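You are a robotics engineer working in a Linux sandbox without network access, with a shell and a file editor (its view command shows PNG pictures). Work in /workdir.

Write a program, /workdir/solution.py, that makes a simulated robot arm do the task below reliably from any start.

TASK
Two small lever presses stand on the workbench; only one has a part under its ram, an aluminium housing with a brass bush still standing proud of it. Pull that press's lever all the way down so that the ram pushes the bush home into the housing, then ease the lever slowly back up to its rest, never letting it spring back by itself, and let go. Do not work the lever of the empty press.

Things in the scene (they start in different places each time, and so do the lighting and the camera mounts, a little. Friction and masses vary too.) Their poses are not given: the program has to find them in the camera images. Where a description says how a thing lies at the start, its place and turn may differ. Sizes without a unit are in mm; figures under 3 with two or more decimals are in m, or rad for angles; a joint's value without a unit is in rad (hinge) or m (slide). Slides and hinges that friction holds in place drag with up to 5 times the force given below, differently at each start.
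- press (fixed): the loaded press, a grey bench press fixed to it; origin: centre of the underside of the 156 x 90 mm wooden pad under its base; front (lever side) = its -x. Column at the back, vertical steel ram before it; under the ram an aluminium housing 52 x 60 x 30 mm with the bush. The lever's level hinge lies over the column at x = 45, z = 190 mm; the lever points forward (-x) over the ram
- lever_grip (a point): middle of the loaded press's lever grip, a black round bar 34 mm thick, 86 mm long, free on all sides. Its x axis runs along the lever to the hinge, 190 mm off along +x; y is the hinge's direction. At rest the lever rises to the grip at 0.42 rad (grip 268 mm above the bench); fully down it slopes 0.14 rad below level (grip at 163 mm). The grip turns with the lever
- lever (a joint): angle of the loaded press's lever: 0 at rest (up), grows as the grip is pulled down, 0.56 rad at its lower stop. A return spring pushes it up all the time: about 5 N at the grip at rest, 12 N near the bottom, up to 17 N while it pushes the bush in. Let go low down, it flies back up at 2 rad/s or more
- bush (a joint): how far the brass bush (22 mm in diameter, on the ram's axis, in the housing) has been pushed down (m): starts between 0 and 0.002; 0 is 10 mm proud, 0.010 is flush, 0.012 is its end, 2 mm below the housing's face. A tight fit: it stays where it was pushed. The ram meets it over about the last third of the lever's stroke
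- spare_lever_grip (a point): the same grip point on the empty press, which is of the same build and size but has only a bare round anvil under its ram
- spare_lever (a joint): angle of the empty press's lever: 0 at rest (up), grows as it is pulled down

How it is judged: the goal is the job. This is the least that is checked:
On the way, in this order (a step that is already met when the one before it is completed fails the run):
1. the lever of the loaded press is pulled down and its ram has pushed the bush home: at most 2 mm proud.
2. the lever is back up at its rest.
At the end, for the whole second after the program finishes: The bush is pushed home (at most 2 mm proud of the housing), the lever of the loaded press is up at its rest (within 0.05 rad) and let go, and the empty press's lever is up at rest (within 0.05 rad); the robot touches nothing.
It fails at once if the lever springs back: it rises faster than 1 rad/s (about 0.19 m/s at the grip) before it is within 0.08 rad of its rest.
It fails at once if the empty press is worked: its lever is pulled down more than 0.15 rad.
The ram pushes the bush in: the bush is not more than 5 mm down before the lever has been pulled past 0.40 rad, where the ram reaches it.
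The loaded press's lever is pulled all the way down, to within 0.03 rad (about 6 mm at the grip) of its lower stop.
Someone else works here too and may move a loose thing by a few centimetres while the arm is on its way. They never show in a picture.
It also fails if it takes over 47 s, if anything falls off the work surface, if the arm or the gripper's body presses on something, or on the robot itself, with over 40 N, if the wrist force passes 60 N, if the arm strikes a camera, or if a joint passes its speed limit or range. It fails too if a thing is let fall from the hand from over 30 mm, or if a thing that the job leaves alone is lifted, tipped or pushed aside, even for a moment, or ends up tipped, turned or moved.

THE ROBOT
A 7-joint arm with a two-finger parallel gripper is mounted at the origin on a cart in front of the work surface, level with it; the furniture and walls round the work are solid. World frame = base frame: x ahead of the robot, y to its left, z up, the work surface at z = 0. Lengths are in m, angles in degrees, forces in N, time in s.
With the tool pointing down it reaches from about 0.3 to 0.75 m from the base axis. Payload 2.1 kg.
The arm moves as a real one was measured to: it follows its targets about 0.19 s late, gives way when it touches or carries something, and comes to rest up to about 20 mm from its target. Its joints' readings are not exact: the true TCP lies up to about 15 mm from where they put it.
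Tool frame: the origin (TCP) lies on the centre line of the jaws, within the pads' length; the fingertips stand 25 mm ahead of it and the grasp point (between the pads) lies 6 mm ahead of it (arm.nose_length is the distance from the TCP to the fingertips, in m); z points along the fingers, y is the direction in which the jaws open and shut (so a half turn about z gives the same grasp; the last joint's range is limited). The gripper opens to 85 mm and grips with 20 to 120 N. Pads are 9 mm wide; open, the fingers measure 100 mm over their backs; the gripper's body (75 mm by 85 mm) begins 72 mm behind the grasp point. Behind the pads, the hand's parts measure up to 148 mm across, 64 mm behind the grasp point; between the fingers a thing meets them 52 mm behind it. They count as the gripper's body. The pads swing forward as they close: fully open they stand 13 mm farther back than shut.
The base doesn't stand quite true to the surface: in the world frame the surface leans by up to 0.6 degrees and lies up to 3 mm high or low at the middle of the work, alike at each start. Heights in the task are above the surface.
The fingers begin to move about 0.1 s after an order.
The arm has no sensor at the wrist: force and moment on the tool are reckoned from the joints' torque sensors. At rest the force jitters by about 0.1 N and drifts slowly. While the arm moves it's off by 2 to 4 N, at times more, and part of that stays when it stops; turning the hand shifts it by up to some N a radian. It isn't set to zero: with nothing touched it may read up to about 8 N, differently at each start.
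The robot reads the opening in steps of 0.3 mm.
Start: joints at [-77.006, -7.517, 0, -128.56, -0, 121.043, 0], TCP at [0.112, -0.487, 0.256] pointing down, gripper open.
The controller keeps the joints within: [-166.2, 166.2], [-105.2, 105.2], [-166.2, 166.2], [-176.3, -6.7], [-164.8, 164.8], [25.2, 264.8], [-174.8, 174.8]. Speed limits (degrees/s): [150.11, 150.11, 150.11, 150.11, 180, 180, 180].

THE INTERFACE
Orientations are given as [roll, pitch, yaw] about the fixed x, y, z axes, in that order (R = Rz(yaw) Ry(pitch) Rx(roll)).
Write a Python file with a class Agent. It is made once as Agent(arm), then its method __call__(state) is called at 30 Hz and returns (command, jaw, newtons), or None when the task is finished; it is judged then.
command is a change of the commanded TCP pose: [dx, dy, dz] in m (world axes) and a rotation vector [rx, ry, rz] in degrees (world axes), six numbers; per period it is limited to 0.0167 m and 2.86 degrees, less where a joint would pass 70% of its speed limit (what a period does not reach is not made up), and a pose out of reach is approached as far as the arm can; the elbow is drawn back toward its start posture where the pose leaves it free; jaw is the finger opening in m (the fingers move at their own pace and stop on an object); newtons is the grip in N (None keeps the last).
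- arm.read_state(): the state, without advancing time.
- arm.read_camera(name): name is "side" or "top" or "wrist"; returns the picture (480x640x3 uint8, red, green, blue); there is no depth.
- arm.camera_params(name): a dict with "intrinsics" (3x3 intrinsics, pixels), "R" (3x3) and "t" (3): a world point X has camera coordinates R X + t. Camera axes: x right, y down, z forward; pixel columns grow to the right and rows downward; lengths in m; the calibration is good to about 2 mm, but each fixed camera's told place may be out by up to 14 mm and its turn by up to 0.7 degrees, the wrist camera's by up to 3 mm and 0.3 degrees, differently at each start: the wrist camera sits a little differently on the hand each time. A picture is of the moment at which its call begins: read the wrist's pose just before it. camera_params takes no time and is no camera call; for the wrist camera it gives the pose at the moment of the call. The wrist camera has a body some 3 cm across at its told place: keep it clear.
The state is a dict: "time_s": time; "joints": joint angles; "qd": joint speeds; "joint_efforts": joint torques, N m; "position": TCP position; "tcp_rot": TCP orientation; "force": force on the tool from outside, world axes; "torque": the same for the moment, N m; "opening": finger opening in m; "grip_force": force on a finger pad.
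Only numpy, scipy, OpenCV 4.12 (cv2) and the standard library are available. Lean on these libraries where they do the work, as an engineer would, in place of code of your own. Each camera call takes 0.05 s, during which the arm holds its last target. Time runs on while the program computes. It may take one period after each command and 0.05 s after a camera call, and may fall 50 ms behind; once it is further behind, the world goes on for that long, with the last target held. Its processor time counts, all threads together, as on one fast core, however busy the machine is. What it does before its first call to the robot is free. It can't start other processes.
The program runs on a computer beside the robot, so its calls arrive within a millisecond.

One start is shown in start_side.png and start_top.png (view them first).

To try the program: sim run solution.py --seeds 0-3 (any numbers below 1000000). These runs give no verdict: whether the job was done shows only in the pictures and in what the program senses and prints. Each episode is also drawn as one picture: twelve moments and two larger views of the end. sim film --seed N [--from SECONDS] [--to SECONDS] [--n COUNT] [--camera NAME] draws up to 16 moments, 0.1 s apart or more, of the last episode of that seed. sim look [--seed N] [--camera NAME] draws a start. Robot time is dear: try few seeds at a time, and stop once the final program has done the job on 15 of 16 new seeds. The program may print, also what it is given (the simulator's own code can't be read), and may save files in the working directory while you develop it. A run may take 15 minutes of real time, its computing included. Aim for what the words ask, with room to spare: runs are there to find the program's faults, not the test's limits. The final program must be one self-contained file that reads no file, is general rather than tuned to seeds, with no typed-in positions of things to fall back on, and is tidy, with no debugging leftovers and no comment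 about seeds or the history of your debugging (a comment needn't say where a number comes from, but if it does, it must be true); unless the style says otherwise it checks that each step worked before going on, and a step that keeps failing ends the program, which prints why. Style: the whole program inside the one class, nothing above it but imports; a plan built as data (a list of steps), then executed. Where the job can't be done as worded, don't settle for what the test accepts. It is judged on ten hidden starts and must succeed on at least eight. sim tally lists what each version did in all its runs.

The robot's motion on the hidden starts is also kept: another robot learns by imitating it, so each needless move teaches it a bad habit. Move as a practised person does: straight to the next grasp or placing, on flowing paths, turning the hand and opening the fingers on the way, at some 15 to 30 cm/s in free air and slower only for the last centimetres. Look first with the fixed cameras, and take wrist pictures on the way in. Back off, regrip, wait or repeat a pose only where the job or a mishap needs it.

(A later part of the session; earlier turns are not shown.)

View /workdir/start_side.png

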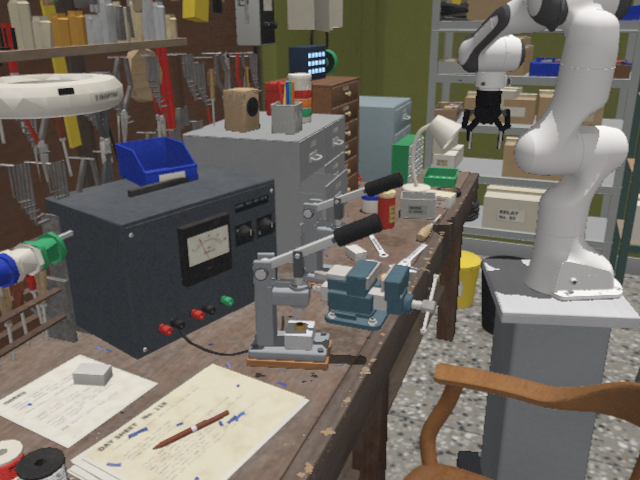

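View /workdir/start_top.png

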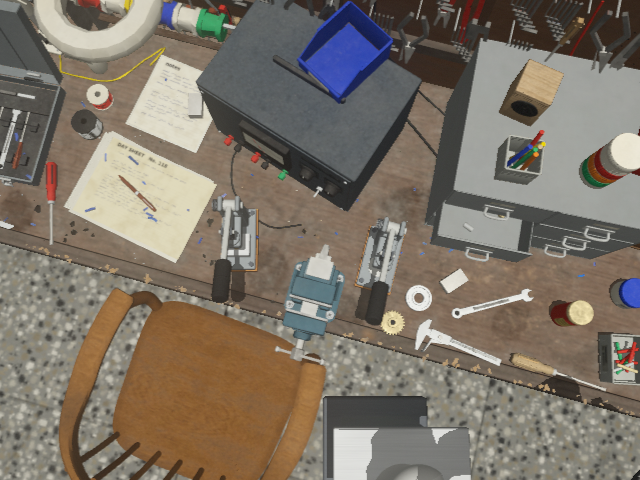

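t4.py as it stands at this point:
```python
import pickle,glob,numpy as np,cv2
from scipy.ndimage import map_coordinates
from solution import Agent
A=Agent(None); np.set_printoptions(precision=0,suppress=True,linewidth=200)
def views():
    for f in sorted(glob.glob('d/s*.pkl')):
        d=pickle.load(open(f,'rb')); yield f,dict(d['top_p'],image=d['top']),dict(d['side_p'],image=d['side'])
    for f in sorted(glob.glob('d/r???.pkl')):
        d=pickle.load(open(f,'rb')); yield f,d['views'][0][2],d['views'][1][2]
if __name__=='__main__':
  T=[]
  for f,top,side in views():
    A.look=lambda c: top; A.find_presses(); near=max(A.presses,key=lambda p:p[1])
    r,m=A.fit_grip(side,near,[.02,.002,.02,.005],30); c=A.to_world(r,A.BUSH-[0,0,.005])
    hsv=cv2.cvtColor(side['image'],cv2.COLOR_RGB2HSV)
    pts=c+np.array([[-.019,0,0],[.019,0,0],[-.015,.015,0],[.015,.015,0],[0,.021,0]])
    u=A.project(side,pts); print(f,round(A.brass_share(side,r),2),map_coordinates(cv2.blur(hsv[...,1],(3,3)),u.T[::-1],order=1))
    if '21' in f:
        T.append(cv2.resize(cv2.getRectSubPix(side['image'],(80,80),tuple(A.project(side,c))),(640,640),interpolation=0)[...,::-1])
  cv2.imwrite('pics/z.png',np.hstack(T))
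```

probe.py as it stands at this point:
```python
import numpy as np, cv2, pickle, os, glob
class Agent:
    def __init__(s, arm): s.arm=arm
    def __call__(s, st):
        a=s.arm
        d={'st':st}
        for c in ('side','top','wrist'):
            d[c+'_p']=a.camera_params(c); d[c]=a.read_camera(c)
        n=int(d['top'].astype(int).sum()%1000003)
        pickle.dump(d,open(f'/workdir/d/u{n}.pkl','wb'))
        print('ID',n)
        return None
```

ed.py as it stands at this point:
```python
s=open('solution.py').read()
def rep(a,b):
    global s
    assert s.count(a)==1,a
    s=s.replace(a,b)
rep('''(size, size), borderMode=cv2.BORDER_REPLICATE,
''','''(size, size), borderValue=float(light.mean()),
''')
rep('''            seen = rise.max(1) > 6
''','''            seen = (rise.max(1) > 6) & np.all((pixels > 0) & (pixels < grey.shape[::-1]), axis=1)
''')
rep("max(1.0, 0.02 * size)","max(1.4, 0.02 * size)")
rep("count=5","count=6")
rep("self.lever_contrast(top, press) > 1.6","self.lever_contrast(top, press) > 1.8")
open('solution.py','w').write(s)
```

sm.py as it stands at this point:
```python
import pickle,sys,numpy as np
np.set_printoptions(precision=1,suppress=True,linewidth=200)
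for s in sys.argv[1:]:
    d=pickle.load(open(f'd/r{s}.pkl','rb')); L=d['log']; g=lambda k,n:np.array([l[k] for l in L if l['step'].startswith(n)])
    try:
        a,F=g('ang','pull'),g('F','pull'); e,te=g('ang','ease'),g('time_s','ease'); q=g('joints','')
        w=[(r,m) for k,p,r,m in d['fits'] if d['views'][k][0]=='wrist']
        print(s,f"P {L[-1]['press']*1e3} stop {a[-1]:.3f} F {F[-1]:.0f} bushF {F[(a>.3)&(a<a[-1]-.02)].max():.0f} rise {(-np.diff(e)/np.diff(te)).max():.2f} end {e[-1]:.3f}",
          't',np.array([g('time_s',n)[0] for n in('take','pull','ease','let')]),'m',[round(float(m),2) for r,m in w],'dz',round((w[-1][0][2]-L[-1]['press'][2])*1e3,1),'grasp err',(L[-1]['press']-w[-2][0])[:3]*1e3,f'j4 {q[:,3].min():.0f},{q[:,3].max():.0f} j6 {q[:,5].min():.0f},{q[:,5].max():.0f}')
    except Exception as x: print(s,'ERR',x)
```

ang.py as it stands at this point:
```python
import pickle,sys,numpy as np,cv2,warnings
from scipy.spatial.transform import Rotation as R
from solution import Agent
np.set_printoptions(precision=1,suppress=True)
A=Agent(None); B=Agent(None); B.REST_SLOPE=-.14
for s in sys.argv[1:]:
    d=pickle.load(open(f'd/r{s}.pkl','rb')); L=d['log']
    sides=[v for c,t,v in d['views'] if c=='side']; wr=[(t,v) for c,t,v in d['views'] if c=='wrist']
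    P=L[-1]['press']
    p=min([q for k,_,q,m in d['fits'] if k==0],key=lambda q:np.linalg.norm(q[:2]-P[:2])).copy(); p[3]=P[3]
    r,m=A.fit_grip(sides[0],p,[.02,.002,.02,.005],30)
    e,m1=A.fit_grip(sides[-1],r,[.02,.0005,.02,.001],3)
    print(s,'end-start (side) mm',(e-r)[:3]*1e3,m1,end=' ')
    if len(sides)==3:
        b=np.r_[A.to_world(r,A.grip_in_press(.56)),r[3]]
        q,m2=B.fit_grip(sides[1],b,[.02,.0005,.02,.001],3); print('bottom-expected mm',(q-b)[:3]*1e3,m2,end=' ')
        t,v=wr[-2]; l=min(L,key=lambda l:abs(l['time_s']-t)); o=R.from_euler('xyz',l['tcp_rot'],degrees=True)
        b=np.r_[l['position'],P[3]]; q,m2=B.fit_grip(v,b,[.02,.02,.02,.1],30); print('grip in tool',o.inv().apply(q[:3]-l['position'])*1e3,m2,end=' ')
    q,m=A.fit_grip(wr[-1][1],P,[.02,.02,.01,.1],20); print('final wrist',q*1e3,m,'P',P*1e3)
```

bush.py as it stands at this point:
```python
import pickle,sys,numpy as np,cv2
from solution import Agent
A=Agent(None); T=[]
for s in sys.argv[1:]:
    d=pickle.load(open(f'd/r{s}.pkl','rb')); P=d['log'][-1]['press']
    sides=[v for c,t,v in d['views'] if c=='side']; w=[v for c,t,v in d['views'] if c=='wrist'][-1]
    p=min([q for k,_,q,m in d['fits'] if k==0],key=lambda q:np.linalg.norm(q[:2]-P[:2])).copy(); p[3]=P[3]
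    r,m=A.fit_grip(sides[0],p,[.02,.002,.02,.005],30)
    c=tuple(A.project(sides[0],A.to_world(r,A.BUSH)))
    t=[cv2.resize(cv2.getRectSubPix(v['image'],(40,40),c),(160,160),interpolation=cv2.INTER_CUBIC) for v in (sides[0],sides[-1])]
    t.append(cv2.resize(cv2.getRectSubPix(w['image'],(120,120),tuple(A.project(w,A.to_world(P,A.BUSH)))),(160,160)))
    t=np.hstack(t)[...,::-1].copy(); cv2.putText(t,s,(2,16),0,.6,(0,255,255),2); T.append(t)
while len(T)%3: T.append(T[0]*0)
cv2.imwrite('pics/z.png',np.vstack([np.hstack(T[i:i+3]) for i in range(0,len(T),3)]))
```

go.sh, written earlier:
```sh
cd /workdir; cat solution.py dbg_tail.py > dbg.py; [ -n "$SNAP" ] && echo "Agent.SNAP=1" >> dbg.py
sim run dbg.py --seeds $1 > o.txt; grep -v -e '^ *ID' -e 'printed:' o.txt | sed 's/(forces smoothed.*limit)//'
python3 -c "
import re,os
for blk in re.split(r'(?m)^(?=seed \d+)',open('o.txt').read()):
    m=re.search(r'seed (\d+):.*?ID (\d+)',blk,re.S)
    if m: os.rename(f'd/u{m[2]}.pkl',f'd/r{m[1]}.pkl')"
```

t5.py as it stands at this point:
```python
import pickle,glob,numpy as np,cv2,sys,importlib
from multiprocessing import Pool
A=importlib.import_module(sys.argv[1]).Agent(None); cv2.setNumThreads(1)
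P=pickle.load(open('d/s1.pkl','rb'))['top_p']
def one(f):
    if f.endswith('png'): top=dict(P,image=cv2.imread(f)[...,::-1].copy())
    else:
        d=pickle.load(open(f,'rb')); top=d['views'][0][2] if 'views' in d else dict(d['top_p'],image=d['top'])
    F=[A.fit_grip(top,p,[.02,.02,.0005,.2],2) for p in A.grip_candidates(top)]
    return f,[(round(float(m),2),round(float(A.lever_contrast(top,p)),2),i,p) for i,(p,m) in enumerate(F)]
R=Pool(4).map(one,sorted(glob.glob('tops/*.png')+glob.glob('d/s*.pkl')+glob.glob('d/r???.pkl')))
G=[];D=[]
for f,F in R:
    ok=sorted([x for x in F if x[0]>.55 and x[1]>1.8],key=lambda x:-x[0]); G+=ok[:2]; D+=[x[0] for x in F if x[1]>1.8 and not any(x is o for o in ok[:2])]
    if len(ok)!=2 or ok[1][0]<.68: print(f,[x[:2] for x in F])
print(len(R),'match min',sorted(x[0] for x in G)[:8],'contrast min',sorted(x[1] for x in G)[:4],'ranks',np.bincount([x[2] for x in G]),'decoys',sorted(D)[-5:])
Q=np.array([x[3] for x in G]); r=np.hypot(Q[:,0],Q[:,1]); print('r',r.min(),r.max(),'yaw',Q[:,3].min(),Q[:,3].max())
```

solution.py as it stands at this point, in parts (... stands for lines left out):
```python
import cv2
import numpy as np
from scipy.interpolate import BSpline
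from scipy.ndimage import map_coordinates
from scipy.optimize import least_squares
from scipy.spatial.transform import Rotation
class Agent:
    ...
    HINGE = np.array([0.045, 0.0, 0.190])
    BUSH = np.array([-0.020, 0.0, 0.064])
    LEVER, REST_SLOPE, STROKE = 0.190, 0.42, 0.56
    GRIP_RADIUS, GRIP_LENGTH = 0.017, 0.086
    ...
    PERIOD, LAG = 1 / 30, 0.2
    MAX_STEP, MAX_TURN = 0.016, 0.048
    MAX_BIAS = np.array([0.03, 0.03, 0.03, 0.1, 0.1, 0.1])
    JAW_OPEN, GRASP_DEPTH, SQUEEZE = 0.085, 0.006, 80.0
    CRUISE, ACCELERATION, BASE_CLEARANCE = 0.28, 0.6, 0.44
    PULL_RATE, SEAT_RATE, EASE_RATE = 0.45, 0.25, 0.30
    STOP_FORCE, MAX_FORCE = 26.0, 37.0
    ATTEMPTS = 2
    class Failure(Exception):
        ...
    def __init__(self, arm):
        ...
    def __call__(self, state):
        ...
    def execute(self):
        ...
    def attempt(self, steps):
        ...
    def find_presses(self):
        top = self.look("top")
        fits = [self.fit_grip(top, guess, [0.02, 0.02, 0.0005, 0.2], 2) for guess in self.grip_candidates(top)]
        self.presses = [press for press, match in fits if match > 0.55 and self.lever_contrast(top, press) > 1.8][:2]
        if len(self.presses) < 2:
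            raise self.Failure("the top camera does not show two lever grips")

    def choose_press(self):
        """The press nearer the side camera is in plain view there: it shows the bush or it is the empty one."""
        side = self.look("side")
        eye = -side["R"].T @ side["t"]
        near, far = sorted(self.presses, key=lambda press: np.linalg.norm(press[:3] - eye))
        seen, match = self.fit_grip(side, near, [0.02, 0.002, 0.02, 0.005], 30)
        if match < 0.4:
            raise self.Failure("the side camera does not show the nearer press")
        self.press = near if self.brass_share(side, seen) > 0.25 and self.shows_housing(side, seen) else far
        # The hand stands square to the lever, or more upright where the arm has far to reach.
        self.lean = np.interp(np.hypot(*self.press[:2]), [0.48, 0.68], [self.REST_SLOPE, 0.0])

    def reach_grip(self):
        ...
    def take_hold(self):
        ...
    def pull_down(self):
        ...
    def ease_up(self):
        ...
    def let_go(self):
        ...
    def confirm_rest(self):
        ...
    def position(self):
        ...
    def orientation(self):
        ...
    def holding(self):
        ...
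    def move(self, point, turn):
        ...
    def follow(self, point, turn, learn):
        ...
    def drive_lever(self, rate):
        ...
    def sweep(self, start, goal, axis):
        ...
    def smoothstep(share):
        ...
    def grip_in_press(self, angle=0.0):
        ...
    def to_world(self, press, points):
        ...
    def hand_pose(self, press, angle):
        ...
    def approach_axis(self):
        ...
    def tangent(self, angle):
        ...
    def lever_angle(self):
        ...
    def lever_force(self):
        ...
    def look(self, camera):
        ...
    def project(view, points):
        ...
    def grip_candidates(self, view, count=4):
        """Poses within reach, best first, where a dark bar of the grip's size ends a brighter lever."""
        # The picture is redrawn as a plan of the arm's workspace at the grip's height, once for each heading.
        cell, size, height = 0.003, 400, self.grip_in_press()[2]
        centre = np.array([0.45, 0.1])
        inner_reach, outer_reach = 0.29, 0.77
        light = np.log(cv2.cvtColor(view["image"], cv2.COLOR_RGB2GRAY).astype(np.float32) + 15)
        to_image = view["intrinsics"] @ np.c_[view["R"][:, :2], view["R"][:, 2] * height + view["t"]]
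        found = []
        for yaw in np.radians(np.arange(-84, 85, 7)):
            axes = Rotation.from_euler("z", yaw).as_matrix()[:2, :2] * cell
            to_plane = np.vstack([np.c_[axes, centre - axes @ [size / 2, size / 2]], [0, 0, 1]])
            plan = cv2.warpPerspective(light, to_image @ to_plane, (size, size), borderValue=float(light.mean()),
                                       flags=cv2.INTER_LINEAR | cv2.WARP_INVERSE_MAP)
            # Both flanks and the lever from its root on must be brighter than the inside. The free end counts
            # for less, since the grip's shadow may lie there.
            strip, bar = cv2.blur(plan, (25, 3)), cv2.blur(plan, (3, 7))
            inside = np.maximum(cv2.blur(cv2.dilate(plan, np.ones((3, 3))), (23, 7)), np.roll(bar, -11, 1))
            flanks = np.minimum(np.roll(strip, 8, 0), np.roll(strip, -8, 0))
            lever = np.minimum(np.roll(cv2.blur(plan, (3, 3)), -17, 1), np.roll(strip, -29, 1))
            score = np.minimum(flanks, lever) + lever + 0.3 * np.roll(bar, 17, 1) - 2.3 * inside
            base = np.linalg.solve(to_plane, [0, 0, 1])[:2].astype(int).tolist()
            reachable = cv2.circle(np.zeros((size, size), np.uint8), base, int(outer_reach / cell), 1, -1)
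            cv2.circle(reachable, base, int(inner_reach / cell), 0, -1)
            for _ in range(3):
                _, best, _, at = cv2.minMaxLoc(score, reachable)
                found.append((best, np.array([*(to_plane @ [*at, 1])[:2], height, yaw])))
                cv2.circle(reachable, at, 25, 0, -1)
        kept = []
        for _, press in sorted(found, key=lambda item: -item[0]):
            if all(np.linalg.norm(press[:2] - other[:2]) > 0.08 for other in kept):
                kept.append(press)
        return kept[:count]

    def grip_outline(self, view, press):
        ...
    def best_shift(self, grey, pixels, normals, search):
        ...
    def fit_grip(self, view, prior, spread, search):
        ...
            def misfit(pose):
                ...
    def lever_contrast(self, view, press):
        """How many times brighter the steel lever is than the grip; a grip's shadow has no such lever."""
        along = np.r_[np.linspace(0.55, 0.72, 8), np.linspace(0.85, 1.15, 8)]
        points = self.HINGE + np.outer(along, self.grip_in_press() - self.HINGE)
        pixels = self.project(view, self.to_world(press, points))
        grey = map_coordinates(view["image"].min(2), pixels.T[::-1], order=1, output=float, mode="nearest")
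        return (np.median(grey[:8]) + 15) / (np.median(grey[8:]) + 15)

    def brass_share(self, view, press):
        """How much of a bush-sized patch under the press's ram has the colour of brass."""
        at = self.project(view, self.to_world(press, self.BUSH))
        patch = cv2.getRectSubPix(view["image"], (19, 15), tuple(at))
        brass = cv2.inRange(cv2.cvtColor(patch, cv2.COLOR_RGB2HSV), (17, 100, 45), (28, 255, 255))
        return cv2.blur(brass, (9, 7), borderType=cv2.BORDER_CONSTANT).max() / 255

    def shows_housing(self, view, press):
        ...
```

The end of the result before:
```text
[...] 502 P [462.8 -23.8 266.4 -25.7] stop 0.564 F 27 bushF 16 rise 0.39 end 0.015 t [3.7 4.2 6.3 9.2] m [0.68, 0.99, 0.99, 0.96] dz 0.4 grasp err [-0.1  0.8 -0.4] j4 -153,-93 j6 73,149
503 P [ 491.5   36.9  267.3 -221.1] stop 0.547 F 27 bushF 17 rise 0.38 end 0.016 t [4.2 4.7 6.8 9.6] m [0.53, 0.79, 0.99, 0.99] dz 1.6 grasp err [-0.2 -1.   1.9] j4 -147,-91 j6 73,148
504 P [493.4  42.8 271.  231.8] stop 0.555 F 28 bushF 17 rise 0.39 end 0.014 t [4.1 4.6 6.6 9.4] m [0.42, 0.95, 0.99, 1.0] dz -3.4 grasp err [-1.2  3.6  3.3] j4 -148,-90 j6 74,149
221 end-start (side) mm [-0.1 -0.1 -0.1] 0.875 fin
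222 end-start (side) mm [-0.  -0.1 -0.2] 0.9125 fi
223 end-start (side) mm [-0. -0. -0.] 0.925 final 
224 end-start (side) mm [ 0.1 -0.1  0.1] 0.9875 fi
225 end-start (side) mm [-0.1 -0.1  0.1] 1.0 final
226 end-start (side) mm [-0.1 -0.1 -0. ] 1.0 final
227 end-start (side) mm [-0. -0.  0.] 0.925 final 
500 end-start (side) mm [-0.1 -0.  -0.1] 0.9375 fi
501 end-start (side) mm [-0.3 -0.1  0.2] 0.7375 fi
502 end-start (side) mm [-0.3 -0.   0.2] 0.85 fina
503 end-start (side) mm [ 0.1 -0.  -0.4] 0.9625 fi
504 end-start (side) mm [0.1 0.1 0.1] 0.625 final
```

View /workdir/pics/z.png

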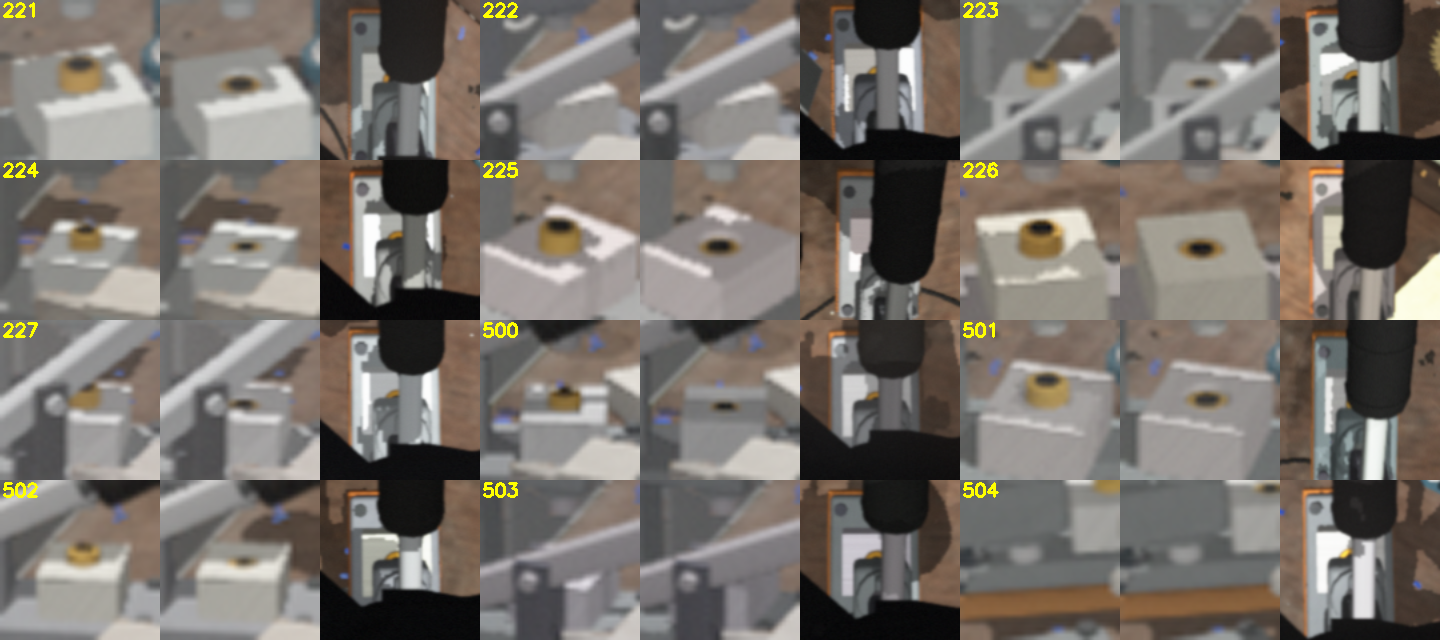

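```bash
cd /workdir; sim run solution.py --seeds 214-217; sim run solution.py --seeds 209-209; sim tally | tail -5; python3 - <<'E'
from t4 import *
rng=np.random.default_rng(1); n=bad=0
for f,top,side in views():
    if '209' in f: side=dict(pickle.load(open(f,'rb'))['views'][-1][2])
    A.look=lambda c: top; A.find_presses(); near=max(A.presses,key=lambda p:p[1])
    r,m=A.fit_grip(side,near,[.02,.002,.02,.005],30); dec=lambda r:A.brass_share(side,r)>.25 and A.shows_housing(side,r)
    for i in range(15):
        q,m=A.fit_grip(side,r+np.r_[rng.uniform(-.04,.04),rng.uniform(-.025,.025),rng.uniform(-.03,.03),rng.uniform(-.06,.06)],[.02,.002,.02,.005],30); n+=1
        if dec(q)!=dec(r) or m<.4: bad+=1; print(f,(q-r)*1e3,m,dec(r))
print(n,bad)
E
```

```text
seed 214: ran (13.35 s, 0.25 s of it while the program computed)
  peaks (forces smoothed over 0.04 s; joint_speed as a share of its limit): {'wrist_N': 31.76, 'joint_speed': 0.26}
  printed:
    The lever was pulled to its stop, eased back to rest and let go.
seed 215: ran (13.36 s, 0.19 s of it while the program computed)
  peaks (forces smoothed over 0.04 s; joint_speed as a share of its limit): {'wrist_N': 34.58, 'joint_speed': 0.29}
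  printed:
    The lever was pulled to its stop, eased back to rest and let go.
seed 216: ran (13.33 s, 0.2 s of it while the program computed)
  peaks (forces smoothed over 0.04 s; joint_speed as a share of its limit): {'wrist_N': 30.39, 'joint_speed': 0.29}
  printed:
    The lever was pulled to its stop, eased back to rest and let go.
seed 217: ran (1.77 s, 0.38 s of it while the program computed)
  peaks (forces smoothed over 0.04 s; joint_speed as a share of its limit): {'wrist_N': 0.06, 'joint_speed': 0.0}
  printed:
    Could not find the presses: the top camera does not show two lever grips
    Could not find the presses: the top camera does not show two lever grips
    Giving up.
seed 214 drawn, picture: /workdir/pics/film_69_214.png
seed 215 drawn, picture: /workdir/pics/film_69_215.png
seed 216 drawn, picture: /workdir/pics/film_69_216.png
4 run
seed 209: ran (12.03 s, 0.1 s of it while the program computed)
  peaks (forces smoothed over 0.04 s; joint_speed as a share of its limit): {'wrist_N': 34.22, 'joint_speed': 0.21}
  printed:
    The lever was pulled to its stop, eased back to rest and let go.
seed 209 drawn, picture: /workdir/pics/film_70_209.png
1 run
version 6, inj.py: 1 runs, on seeds 3; peak wrist force 33 N, highest fall 0 mm, largest shift of a thing to be left alone 0 mm
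version 7, dbg.py: 8 runs, on seeds 200-207; peak wrist force 32 N, highest fall 0 mm, largest shift of a thing to be left alone 0 mm
version 8, dbg.py: 8 runs, on seeds 208-211,213,218-220; peak wrist force 34 N, highest fall 0 mm, largest shift of a thing to be left alone 0 mm
version 9, dbg.py: 12 runs, on seeds 221-227,500-504; peak wrist force 34 N, highest fall 0 mm, largest shift of a thing to be left alone 0 mm
version 10, solution.py as it stands: 5 runs, on seeds 209,214-217; peak wrist force 35 N, highest fall 0 mm, largest shift of a thing to be left alone 0 mm
d/r100.pkl [  2. -22.  -8. -50.] 1.0 True
720 1
```

```bash
cd /workdir; sim run probe.py --seeds 217-217 > o.txt; mv d/u$(grep -o 'ID [0-9]*' o.txt | cut -c4-).pkl d/s217.pkl; python3 - <<'E'
import pickle,cv2,numpy as np
from solution import Agent
A=Agent(None); d=pickle.load(open('d/s217.pkl','rb')); top=dict(d['top_p'],image=d['top'])
im=cv2.resize(top['image'][160:400,170:450,::-1],None,fx=5,fy=5,interpolation=cv2.INTER_CUBIC)
for p in A.grip_candidates(top,8):
    q,m=A.fit_grip(top,p,[.02,.02,.0005,.2],2); print(p.round(3),q.round(3),m,A.lever_contrast(top,q))
    for u in np.vstack([A.grip_outline(top,q)[1],A.project(top,A.to_world(q,A.HINGE+np.outer(np.linspace(0,.72,12),A.grip_in_press()-A.HINGE)))]): cv2.circle(im,tuple(((u+.5-[170,160])*5).astype(int).tolist()),1,(0,255,0),-1)
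cv2.imwrite('pics/z.png',im)
E
```

View /workdir/pics/z.png

```text
[0.483 0.366 0.267 0.367] [0.48  0.368 0.267 0.22 ] 0.975 3.0732920081422037
[ 0.66   0.164  0.267 -1.222] [ 0.648  0.172  0.267 -0.99 ] 0.375 1.7282569807744106
[ 0.717  0.263  0.267 -1.344] [ 0.714  0.264  0.267 -1.137] 0.3125 2.2281744759939546
[ 0.727  0.102  0.267 -0.855] [ 0.73   0.101  0.267 -0.736] 0.2125 1.8570586871066717
[ 0.511 -0.014  0.267  0.489] [ 0.508 -0.009  0.267  0.334] 1.0 1.9418291381424573
[0.436 0.555 0.267 1.1  ] [0.438 0.55  0.267 1.229] 0.4125 2.8648841194656427
[ 0.414 -0.215  0.267 -1.466] [ 0.414 -0.214  0.267 -1.42 ] 0.2125 1.8947839959894113
[ 0.601 -0.216  0.267  0.733] [ 0.597 -0.223  0.267  0.718] 0.3125 1.648012105964396
```

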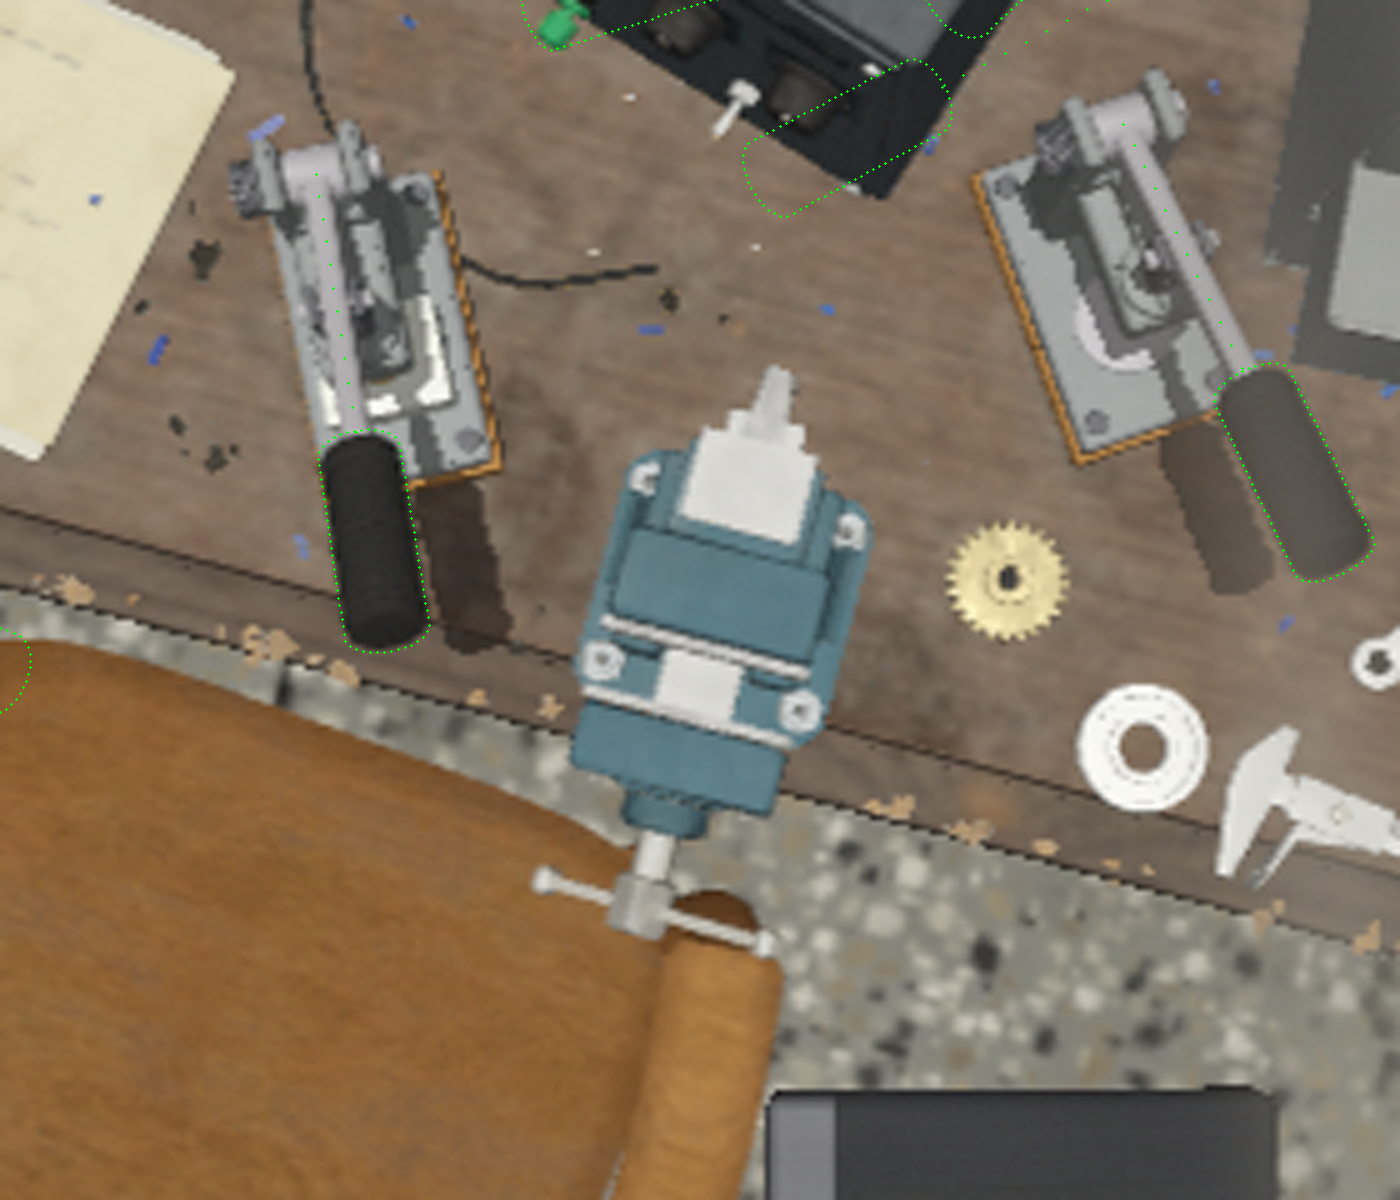

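```bash
cd /workdir; cp solution.py old.py; cat > ed.py <<'E'
s=open('solution.py').read()
def rep(a,b):
    global s
    assert s.count(a)==1,a
    s=s.replace(a,b)
a=s.index("        fits = [self.fit_grip(top"); b=s.index("    def choose_press")
s=s[:a]+'''        self.presses = []
        for guess in self.grip_candidates(top):
            press, match = self.fit_grip(top, guess, [0.02, 0.02, 0.0005, 0.2], 2)
            if match > 0.6 and self.lever_contrast(top, press) > 45:
                self.presses.append(press)
            if len(self.presses) == 2:
                return
        raise self.Failure("the top camera does not show two lever grips")

'''+s[b:]
rep("count=4","count=12")
rep('light = np.log(cv2.cvtColor(view["image"], cv2.COLOR_RGB2GRAY).astype(np.float32) + 15)','light = cv2.cvtColor(view["image"], cv2.COLOR_RGB2GRAY).astype(np.float32)')
rep("How many times brighter the steel lever is than the grip;","By how many grey levels the steel lever outshines the grip;")
rep("(np.median(grey[:8]) + 15) / (np.median(grey[8:]) + 15)","np.median(grey[:8]) - np.median(grey[8:])")
rep("(17, 100, 45)","(17, 65, 45)")
rep("for _ in range(3):","for _ in range(4):")
open('solution.py','w').write(s)
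E
python3 ed.py
cat > t7.py <<'E'
import pickle,glob,numpy as np,cv2,sys,importlib,old
from multiprocessing import Pool
A=importlib.import_module(sys.argv[1]).Agent(None); O=old.Agent(None); O.grip_candidates=lambda v:old.Agent.grip_candidates(O,v,8); cv2.setNumThreads(1)
P=pickle.load(open('d/s1.pkl','rb'))['top_p']; Y,X=np.mgrid[:480,:640]
def glare(v,u,k):
    a=(k*np.exp(-((X-u[0])**2+(Y-u[1])**2)/2/70**2))[...,None]; return dict(v,image=(v['image']*(1-a)+255*a).astype(np.uint8))
def one(f):
    side=None
    if f.endswith('png'): top=dict(P,image=cv2.imread(f)[...,::-1].copy())
    else:
        d=pickle.load(open(f,'rb')); top=d['views'][0][2] if 'views' in d else dict(d['top_p'],image=d['top'])
        side=[v for c,t,v in d['views'] if c=='side'][0] if 'views' in d else dict(d['side_p'],image=d['side'])
    O.look=lambda c:top; O.find_presses(); T=sorted(O.presses,key=lambda p:p[1]); out=[]; ranks=[]
    for i,k in enumerate((0,.2,.35)):
        v=glare(top,O.project(top,T[(len(f)+sum(f.encode())+i)%2][:3]),k); A.look=lambda c:v
        C=A.grip_candidates(v); ranks.append(max(min([j for j,c in enumerate(C) if np.linalg.norm(c[:2]-t[:2])<.02] or [99]) for t in T)); 
        A.grip_candidates=lambda v:C
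        try: A.find_presses(); out.append(int(np.abs(np.array(sorted(A.presses,key=lambda p:p[1]))-T)[:,:2].max()>.01)*2)
        except A.Failure: out.append(1)
        del A.grip_candidates
    so=[]
    if side:
        for k in (0,.2,.35):
            v=glare(side,O.project(side,O.to_world(T[1],O.BUSH+[0,0,.03])),k); r,m=A.fit_grip(v,T[1],[.02,.002,.02,.005],30)
            so.append((round(float(A.brass_share(v,r)),2),int(A.shows_housing(v,r))))
    return f,out,ranks,so
R=Pool(4).map(one,sorted(glob.glob('tops/*.png')+glob.glob('d/s*.pkl')+glob.glob('d/r???.pkl')))
for i in range(3): print('glare',i,'ok/none/wrong',np.bincount([r[1][i] for r in R],minlength=3),'ranks',dict(zip(*[x.tolist() for x in np.unique([r[2][i] for r in R],return_counts=True)])),[r[0] for r in R if r[1][i]][:6])
S=[r[3] for r in R if r[3]]
for i in range(3): print('loaded min brass',min(s[i][0] for s in S if s[0][1]),'housing',min(s[i][1] for s in S if s[0][1]),'empty max brass',max(s[i][0] for s in S if not s[0][1]),len(S))
E
export OMP_NUM_THREADS=1 OPENBLAS_NUM_THREADS=1; python3 t7.py old; python3 t7.py solution; sed 's/light = cv2.cvtColor(view\["image"\], cv2.COLOR_RGB2GRAY).astype(np.float32)/light = np.log(cv2.cvtColor(view["image"], cv2.COLOR_RGB2GRAY).astype(np.float32) + 120)/' solution.py > alt.py; python3 t7.py alt
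```

```text
glare 0 ok/none/wrong [188   1   0] ranks {1: 188, 99: 1} ['d/s217.pkl']
glare 1 ok/none/wrong [184   4   1] ranks {1: 147, 2: 35, 3: 6, 99: 1} ['d/r207.pkl', 'd/r221.pkl', 'd/s217.pkl', 'tops/333.png', 'tops/344.png']
glare 2 ok/none/wrong [  2 176  11] ranks {1: 30, 2: 32, 3: 29, 99: 98} ['d/r100.pkl', 'd/r101.pkl', 'd/r102.pkl', 'd/r103.pkl', 'd/r104.pkl', 'd/r105.pkl']
loaded min brass 0.62 housing 1 empty max brass 0.0 49
loaded min brass 0.0 housing 1 empty max brass 0.0 49
loaded min brass 0.0 housing 1 empty max brass 0.0 49
glare 0 ok/none/wrong [189   0   0] ranks {1: 188, 5: 1} []
glare 1 ok/none/wrong [187   1   1] ranks {1: 182, 2: 4, 3: 2, 99: 1} ['d/s212.pkl', 'd/s217.pkl']
glare 2 ok/none/wrong [184   1   4] ranks {1: 130, 2: 30, 3: 14, 4: 10, 5: 3, 6: 1, 99: 1} ['d/s212.pkl', 'tops/329.png', 'tops/354.png', 'tops/367.png', 'tops/400.png']
loaded min brass 0.84 housing 1 empty max brass 0.0 49
loaded min brass 0.6 housing 1 empty max brass 0.0 49
loaded min brass 0.0 housing 1 empty max brass 0.0 49
glare 0 ok/none/wrong [189   0   0] ranks {1: 188, 3: 1} []
glare 1 ok/none/wrong [188   1   0] ranks {1: 176, 2: 12, 99: 1} ['d/s217.pkl']
glare 2 ok/none/wrong [181   1   7] ranks {1: 93, 2: 36, 3: 21, 4: 11, 5: 5, 6: 8, 7: 5, 8: 5, 9: 2, 10: 2, 99: 1} ['d/r100.pkl', 'd/r500.pkl', 'd/s212.pkl', 'tops/329.png', 'tops/354.png', 'tops/367.png']
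loaded min brass 0.84 housing 1 empty max brass 0.0 49
loaded min brass 0.6 housing 1 empty max brass 0.0 49
loaded min brass 0.0 housing 1 empty max brass 0.0 49
```

```bash
cd /workdir; cp alt.py solution.py; sed -i 's/(17, 65, 45)/(17, 50, 45)/' solution.py; export OMP_NUM_THREADS=1 OPENBLAS_NUM_THREADS=1; python3 t7.py solution | tail -3; unset OMP_NUM_THREADS OPENBLAS_NUM_THREADS; md5sum solution.py
bash go.sh 600-611 | grep -v -e drawn; S="$(seq 600 611)"; python3 sm.py $S; python3 ang.py $S | cut -c1-50; python3 bush.py $S
```

View /workdir/pics/z.png

```text
loaded min brass 0.87 housing 1 empty max brass 0.0 49
loaded min brass 0.76 housing 1 empty max brass 0.0 49
loaded min brass 0.54 housing 1 empty max brass 0.0 49
97580d6d0df73b62c9d06bdd428d1d6c  solution.py
seed 600: ran (13.18 s, 0.13 s of it while the program computed)
  peaks : {'wrist_N': 30.32, 'joint_speed': 0.25}
    The lever was pulled to its stop, eased back to rest and let go.
seed 601: ran (13.11 s, 0.09 s of it while the program computed)
  peaks : {'wrist_N': 30.38, 'joint_speed': 0.29}
    The lever was pulled to its stop, eased back to rest and let go.
seed 602: ran (11.84 s, 0.09 s of it while the program computed)
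  peaks : {'wrist_N': 31.39, 'joint_speed': 0.25}
    The lever was pulled to its stop, eased back to rest and let go.
seed 603: ran (11.82 s)
  peaks : {'wrist_N': 31.29, 'joint_speed': 0.24}
    The lever was pulled to its stop, eased back to rest and let go.
seed 604: ran (13.37 s, 0.05 s of it while the program computed)
  peaks : {'wrist_N': 27.1, 'joint_speed': 0.24}
    The lever was pulled to its stop, eased back to rest and let go.
seed 605: ran (12.25 s)
  peaks : {'wrist_N': 31.29, 'joint_speed': 0.26}
    The lever was pulled to its stop, eased back to rest and let go.
seed 606: ran (11.62 s, 0.14 s of it while the program computed)
  peaks : {'wrist_N': 32.68, 'joint_speed': 0.25}
    The lever was pulled to its stop, eased back to rest and let go.
seed 607: ran (13.41 s, 0.12 s of it while the program computed)
  peaks : {'wrist_N': 28.34, 'joint_speed': 0.26}
    The lever was pulled to its stop, eased back to rest and let go.
seed 608: ran (12.1 s, 0.15 s of it while the program computed)
  peaks : {'wrist_N': 29.59, 'joint_speed': 0.25}
    The lever was pulled to its stop, eased back to rest and let go.
seed 609: ran (13.35 s, 0.1 s of it while the program computed)
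  peaks : {'wrist_N': 32.25, 'joint_speed': 0.4}
    The lever was pulled to its stop, eased back to rest and let go.
seed 610: ran (13.43 s, 0.05 s of it while the program computed)
  peaks : {'wrist_N': 31.39, 'joint_speed': 0.38}
    The lever was pulled to its stop, eased back to rest and let go.
seed 611: ran (13.65 s, 0.33 s of it while the program computed)
  peaks : {'wrist_N': 27.17, 'joint_speed': 0.34}
    The lever was pulled to its stop, eased back to rest and let go.
12 run
600 P [523.2 261.3 270.1 902.3] stop 0.561 F 30 bushF 17 rise 0.37 end 0.014 t [ 5.   5.5  7.7 10.6] m [0.34, 0.81, 0.99, 1.0] dz -2.2 grasp err [-1.9  1.8  2.5] j4 -137,-84 j6 84,156
601 P [568.5 225.2 268.9 309.7] stop 0.553 F 30 bushF 17 rise 0.38 end 0.013 t [ 4.9  5.4  7.6 10.5] m [0.0, 0.84, 0.97, 0.99] dz -1.6 grasp err [ 0.3 -0.2  1.7] j4 -137,-80 j6 85,165
602 P [ 461.7   30.5  274.3 -120.7] stop 0.559 F 28 bushF 17 rise 0.38 end 0.015 t [3.8 4.3 6.4 9.3] m [0.66, 0.96, 0.91, 0.99] dz -5.5 grasp err [0.6 2.4 0.5] j4 -153,-96 j6 73,147
603 P [441.4  82.7 267.4 -89.9] stop 0.549 F 28 bushF 17 rise 0.38 end 0.014 t [3.9 4.4 6.4 9.2] m [0.68, 0.89, 0.99, 0.95] dz 1.6 grasp err [ 0.7  1.6 -1.4] j4 -155,-98 j6 74,148
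604 P [ 491.5  386.3  267.9 -397.8] stop 0.533 F 27 bushF 17 rise 0.32 end 0.015 t [ 5.3  5.8  7.9 10.8] m [0.97, 0.91, 1.0, 1.0] dz 1.1 grasp err [-0.  -2.3  1.4] j4 -130,-89 j6 91,137
605 P [ 553.5   40.3  270.1 -270.8] stop 0.547 F 29 bushF 17 rise 0.38 end 0.013 t [4.2 4.7 6.8 9.7] m [0.65, 0.93, 1.0, 1.0] dz -1.8 grasp err [2.2 1.7 2.5] j4 -143,-88 j6 81,157
606 P [444.9 -22.5 267.1 -46. ] stop 0.552 F 28 bushF 17 rise 0.39 end 0.015 t [3.7 4.2 6.2 9.1] m [0.71, 0.97, 0.97, 0.97] dz 1.3 grasp err [ 0.5  1.1 -1.7] j4 -156,-97 j6 74,149
607 P [ 464.3  393.3  271.7 -275.2] stop 0.534 F 30 bushF 19 rise 0.33 end 0.013 t [ 5.3  5.8  8.  10.8] m [0.94, 0.96, 0.99, 1.0] dz -0.9 grasp err [ 0.6 -3.3  1.4] j4 -130,-90 j6 89,140
608 P [495.1  67.1 273.9 -69.2] stop 0.551 F 31 bushF 20 rise 0.39 end 0.013 t [4.2 4.7 6.7 9.5] m [0.55, 0.99, 0.88, 0.97] dz -6.2 grasp err [0.3 2.1 2.7] j4 -148,-90 j6 75,150
609 P [560.  287.2 269.4  -9.3] stop 0.540 F 28 bushF 16 rise 0.36 end 0.014 t [ 5.2  5.7  7.8 10.8] m [0.64, 0.99, 0.99, 1.0] dz -1.2 grasp err [1.5 2.2 1.7] j4 -132,-87 j6 92,161
610 P [506.4 357.5 271.  -12.5] stop 0.538 F 29 bushF 17 rise 0.35 end 0.014 t [ 5.3  5.8  8.  10.9] m [0.66, 0.97, 0.99, 1.0] dz -0.7 grasp err [2.1 1.1 1.3] j4 -131,-90 j6 91,155
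611 P [ 557.4  380.6  272.5 -872.8] stop 0.529 F 27 bushF 18 rise 0.26 end 0.014 t [ 5.5  6.   8.2 11.1] m [0.99, 0.97, 0.96, 1.0] dz -1.3 grasp err [-2.9 -2.7  2.2] j4 -131,-75 j6 95,121
600 end-start (side) mm [ 0.  -0.1 -0.1] 0.9375 fi
601 end-start (side) mm [ 0.1 -0.  -0.1] 0.9625 fi
602 end-start (side) mm [ 0.3 -0.  -0.1] 0.85 fina
603 end-start (side) mm [-0.  -0.   0.1] 0.8625 fi
604 end-start (side) mm [-0.  -0.1 -0. ] 0.9 final
605 end-start (side) mm [ 0.2 -0.1 -0. ] 0.9375 fi
606 end-start (side) mm [ 0.  -0.  -0.1] 0.9375 fi
607 end-start (side) mm [-0.  -0.1  0. ] 0.925 fin
608 end-start (side) mm [ 0.1 -0.   0.2] 0.825 fin
609 end-start (side) mm [-0.  -0.1 -0. ] 0.9 final
610 end-start (side) mm [ 0.2 -0.1 -0.3] 0.85 fina
611 end-start (side) mm [ 0. -0.  0.] 1.0 final wr
```

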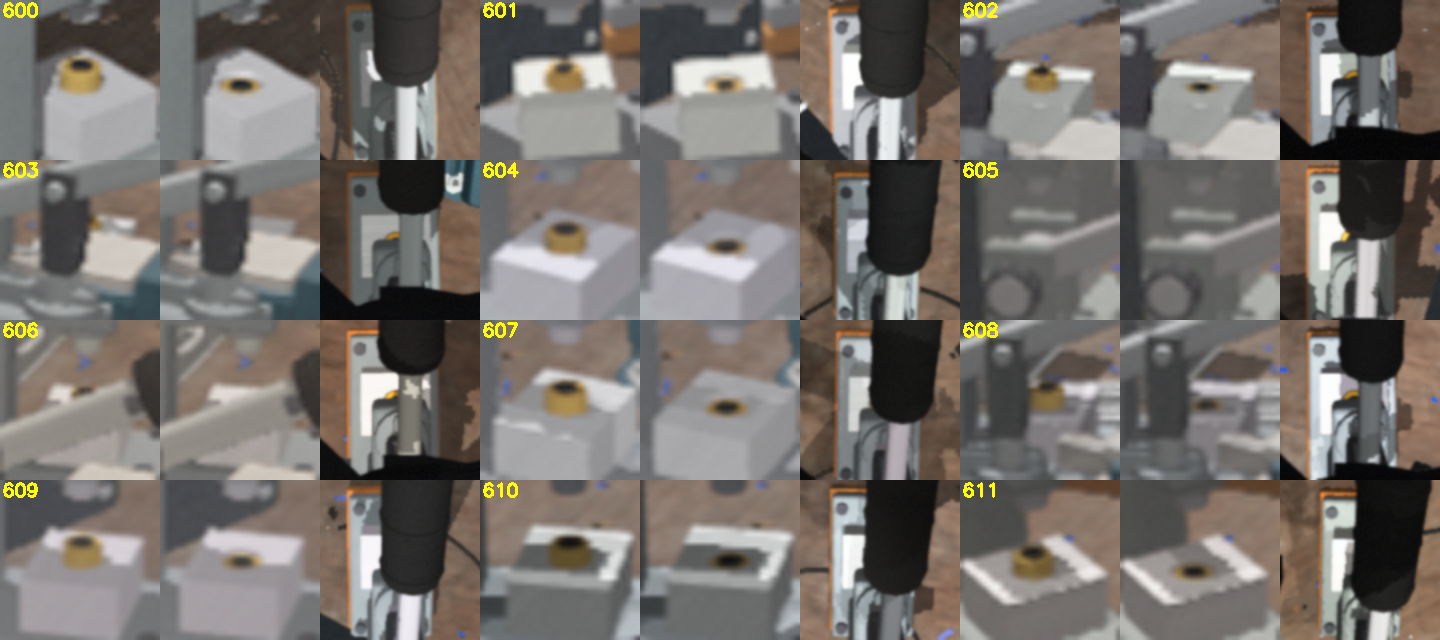

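```bash
cd /workdir; sim run solution.py --seeds 612-615 | tee o2.txt; sim run solution.py --seeds 217-217; sim tally | tail -2; md5sum solution.py; grep -n -i -e seed -e 'open(' -e print solution.py; cp $(grep -o '/workdir/pics/film_[0-9]*_615.png' o2.txt) pics/z.png
```

View /workdir/pics/z.png

```text
seed 612: ran (11.86 s, 0.23 s of it while the program computed)
  peaks (forces smoothed over 0.04 s; joint_speed as a share of its limit): {'wrist_N': 29.65, 'joint_speed': 0.25}
  printed:
    The lever was pulled to its stop, eased back to rest and let go.
seed 613: ran (11.98 s, 0.22 s of it while the program computed)
  peaks (forces smoothed over 0.04 s; joint_speed as a share of its limit): {'wrist_N': 29.04, 'joint_speed': 0.25}
  printed:
    The lever was pulled to its stop, eased back to rest and let go.
seed 614: ran (11.65 s, 0.05 s of it while the program computed)
  peaks (forces smoothed over 0.04 s; joint_speed as a share of its limit): {'wrist_N': 30.57, 'joint_speed': 0.21}
  printed:
    The lever was pulled to its stop, eased back to rest and let go.
seed 615: ran (13.42 s, 0.15 s of it while the program computed)
  peaks (forces smoothed over 0.04 s; joint_speed as a share of its limit): {'wrist_N': 30.36, 'joint_speed': 0.32}
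  printed:
    The lever was pulled to its stop, eased back to rest and let go.
seed 612 drawn, picture: /workdir/pics/film_87_612.png
seed 613 drawn, picture: /workdir/pics/film_87_613.png
seed 614 drawn, picture: /workdir/pics/film_87_614.png
seed 615 drawn, picture: /workdir/pics/film_87_615.png
4 run
seed 217: ran (13.32 s, 0.16 s of it while the program computed)
  peaks (forces smoothed over 0.04 s; joint_speed as a share of its limit): {'wrist_N': 30.81, 'joint_speed': 0.37}
  printed:
    The lever was pulled to its stop, eased back to rest and let go.
seed 217 drawn, picture: /workdir/pics/film_88_217.png
1 run
version 11, dbg.py: 12 runs, on seeds 600-611; peak wrist force 33 N, highest fall 0 mm, largest shift of a thing to be left alone 0 mm
version 12, solution.py as it stands: 5 runs, on seeds 217,612-615; peak wrist force 31 N, highest fall 0 mm, largest shift of a thing to be left alone 0 mm
97580d6d0df73b62c9d06bdd428d1d6c  solution.py
66:                print(f"Could not {name}: {why}")
68:                print("Giving up.")
72:        print("The lever was pulled to its stop, eased back to rest and let go.")
```

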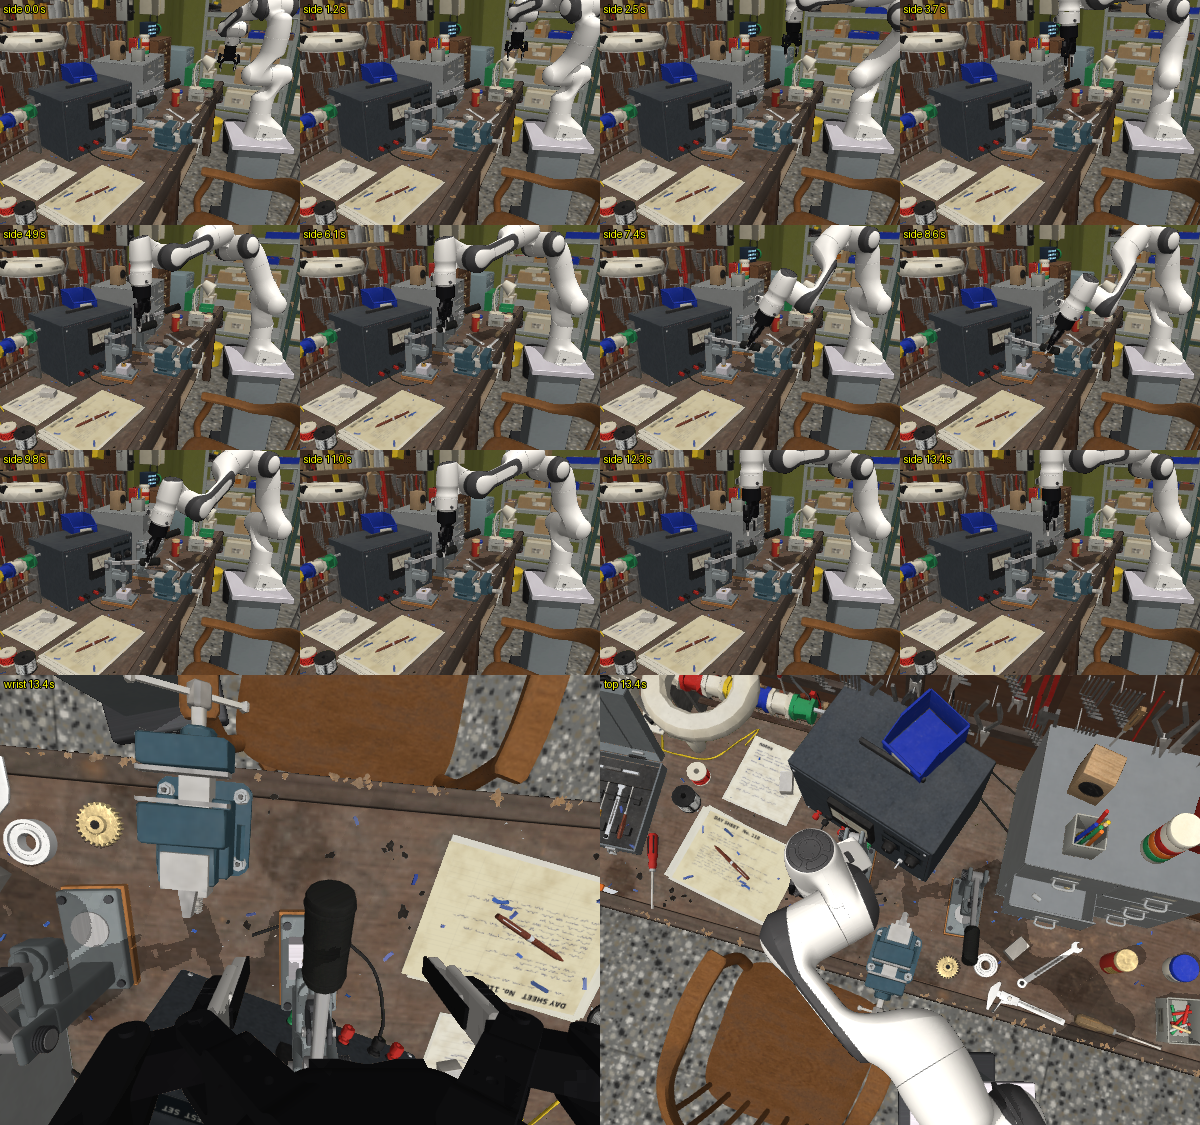

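```bash
cd /workdir; python3 -c "
import cv2,numpy as np
T=[cv2.resize(cv2.imread(f'pics/{n}.png')[900:1100,220:420],None,fx=2,fy=2,interpolation=cv2.INTER_CUBIC) for n in ('film_87_612','film_87_613','film_87_614','film_88_217')]
cv2.imwrite('pics/z.png',np.hstack(T))"; rm -f alt.py old.py inj.py ed.py per.py det.py
```

View /workdir/pics/z.png

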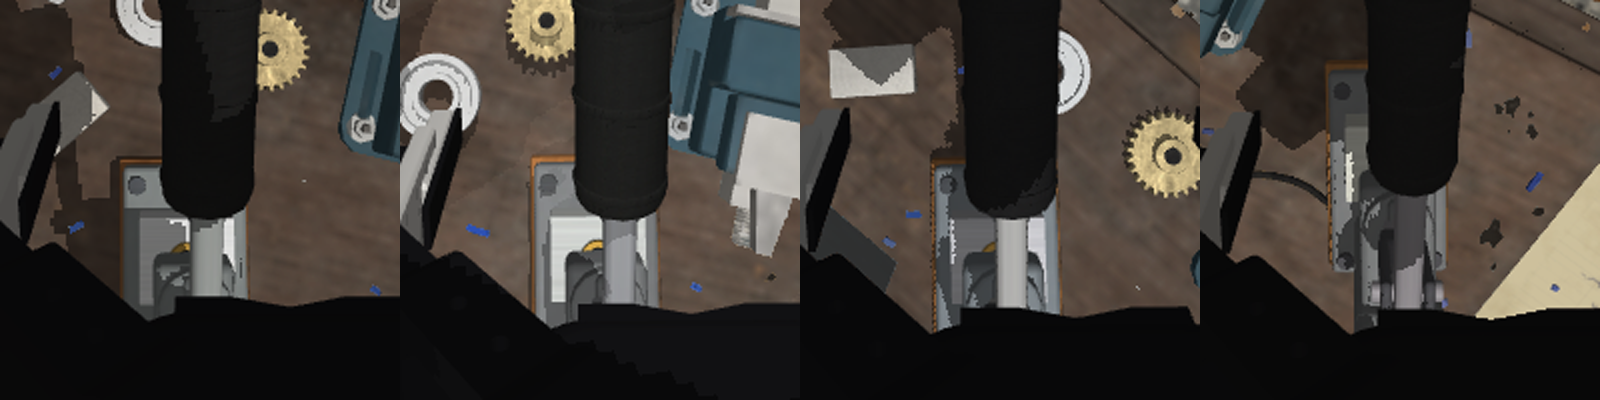

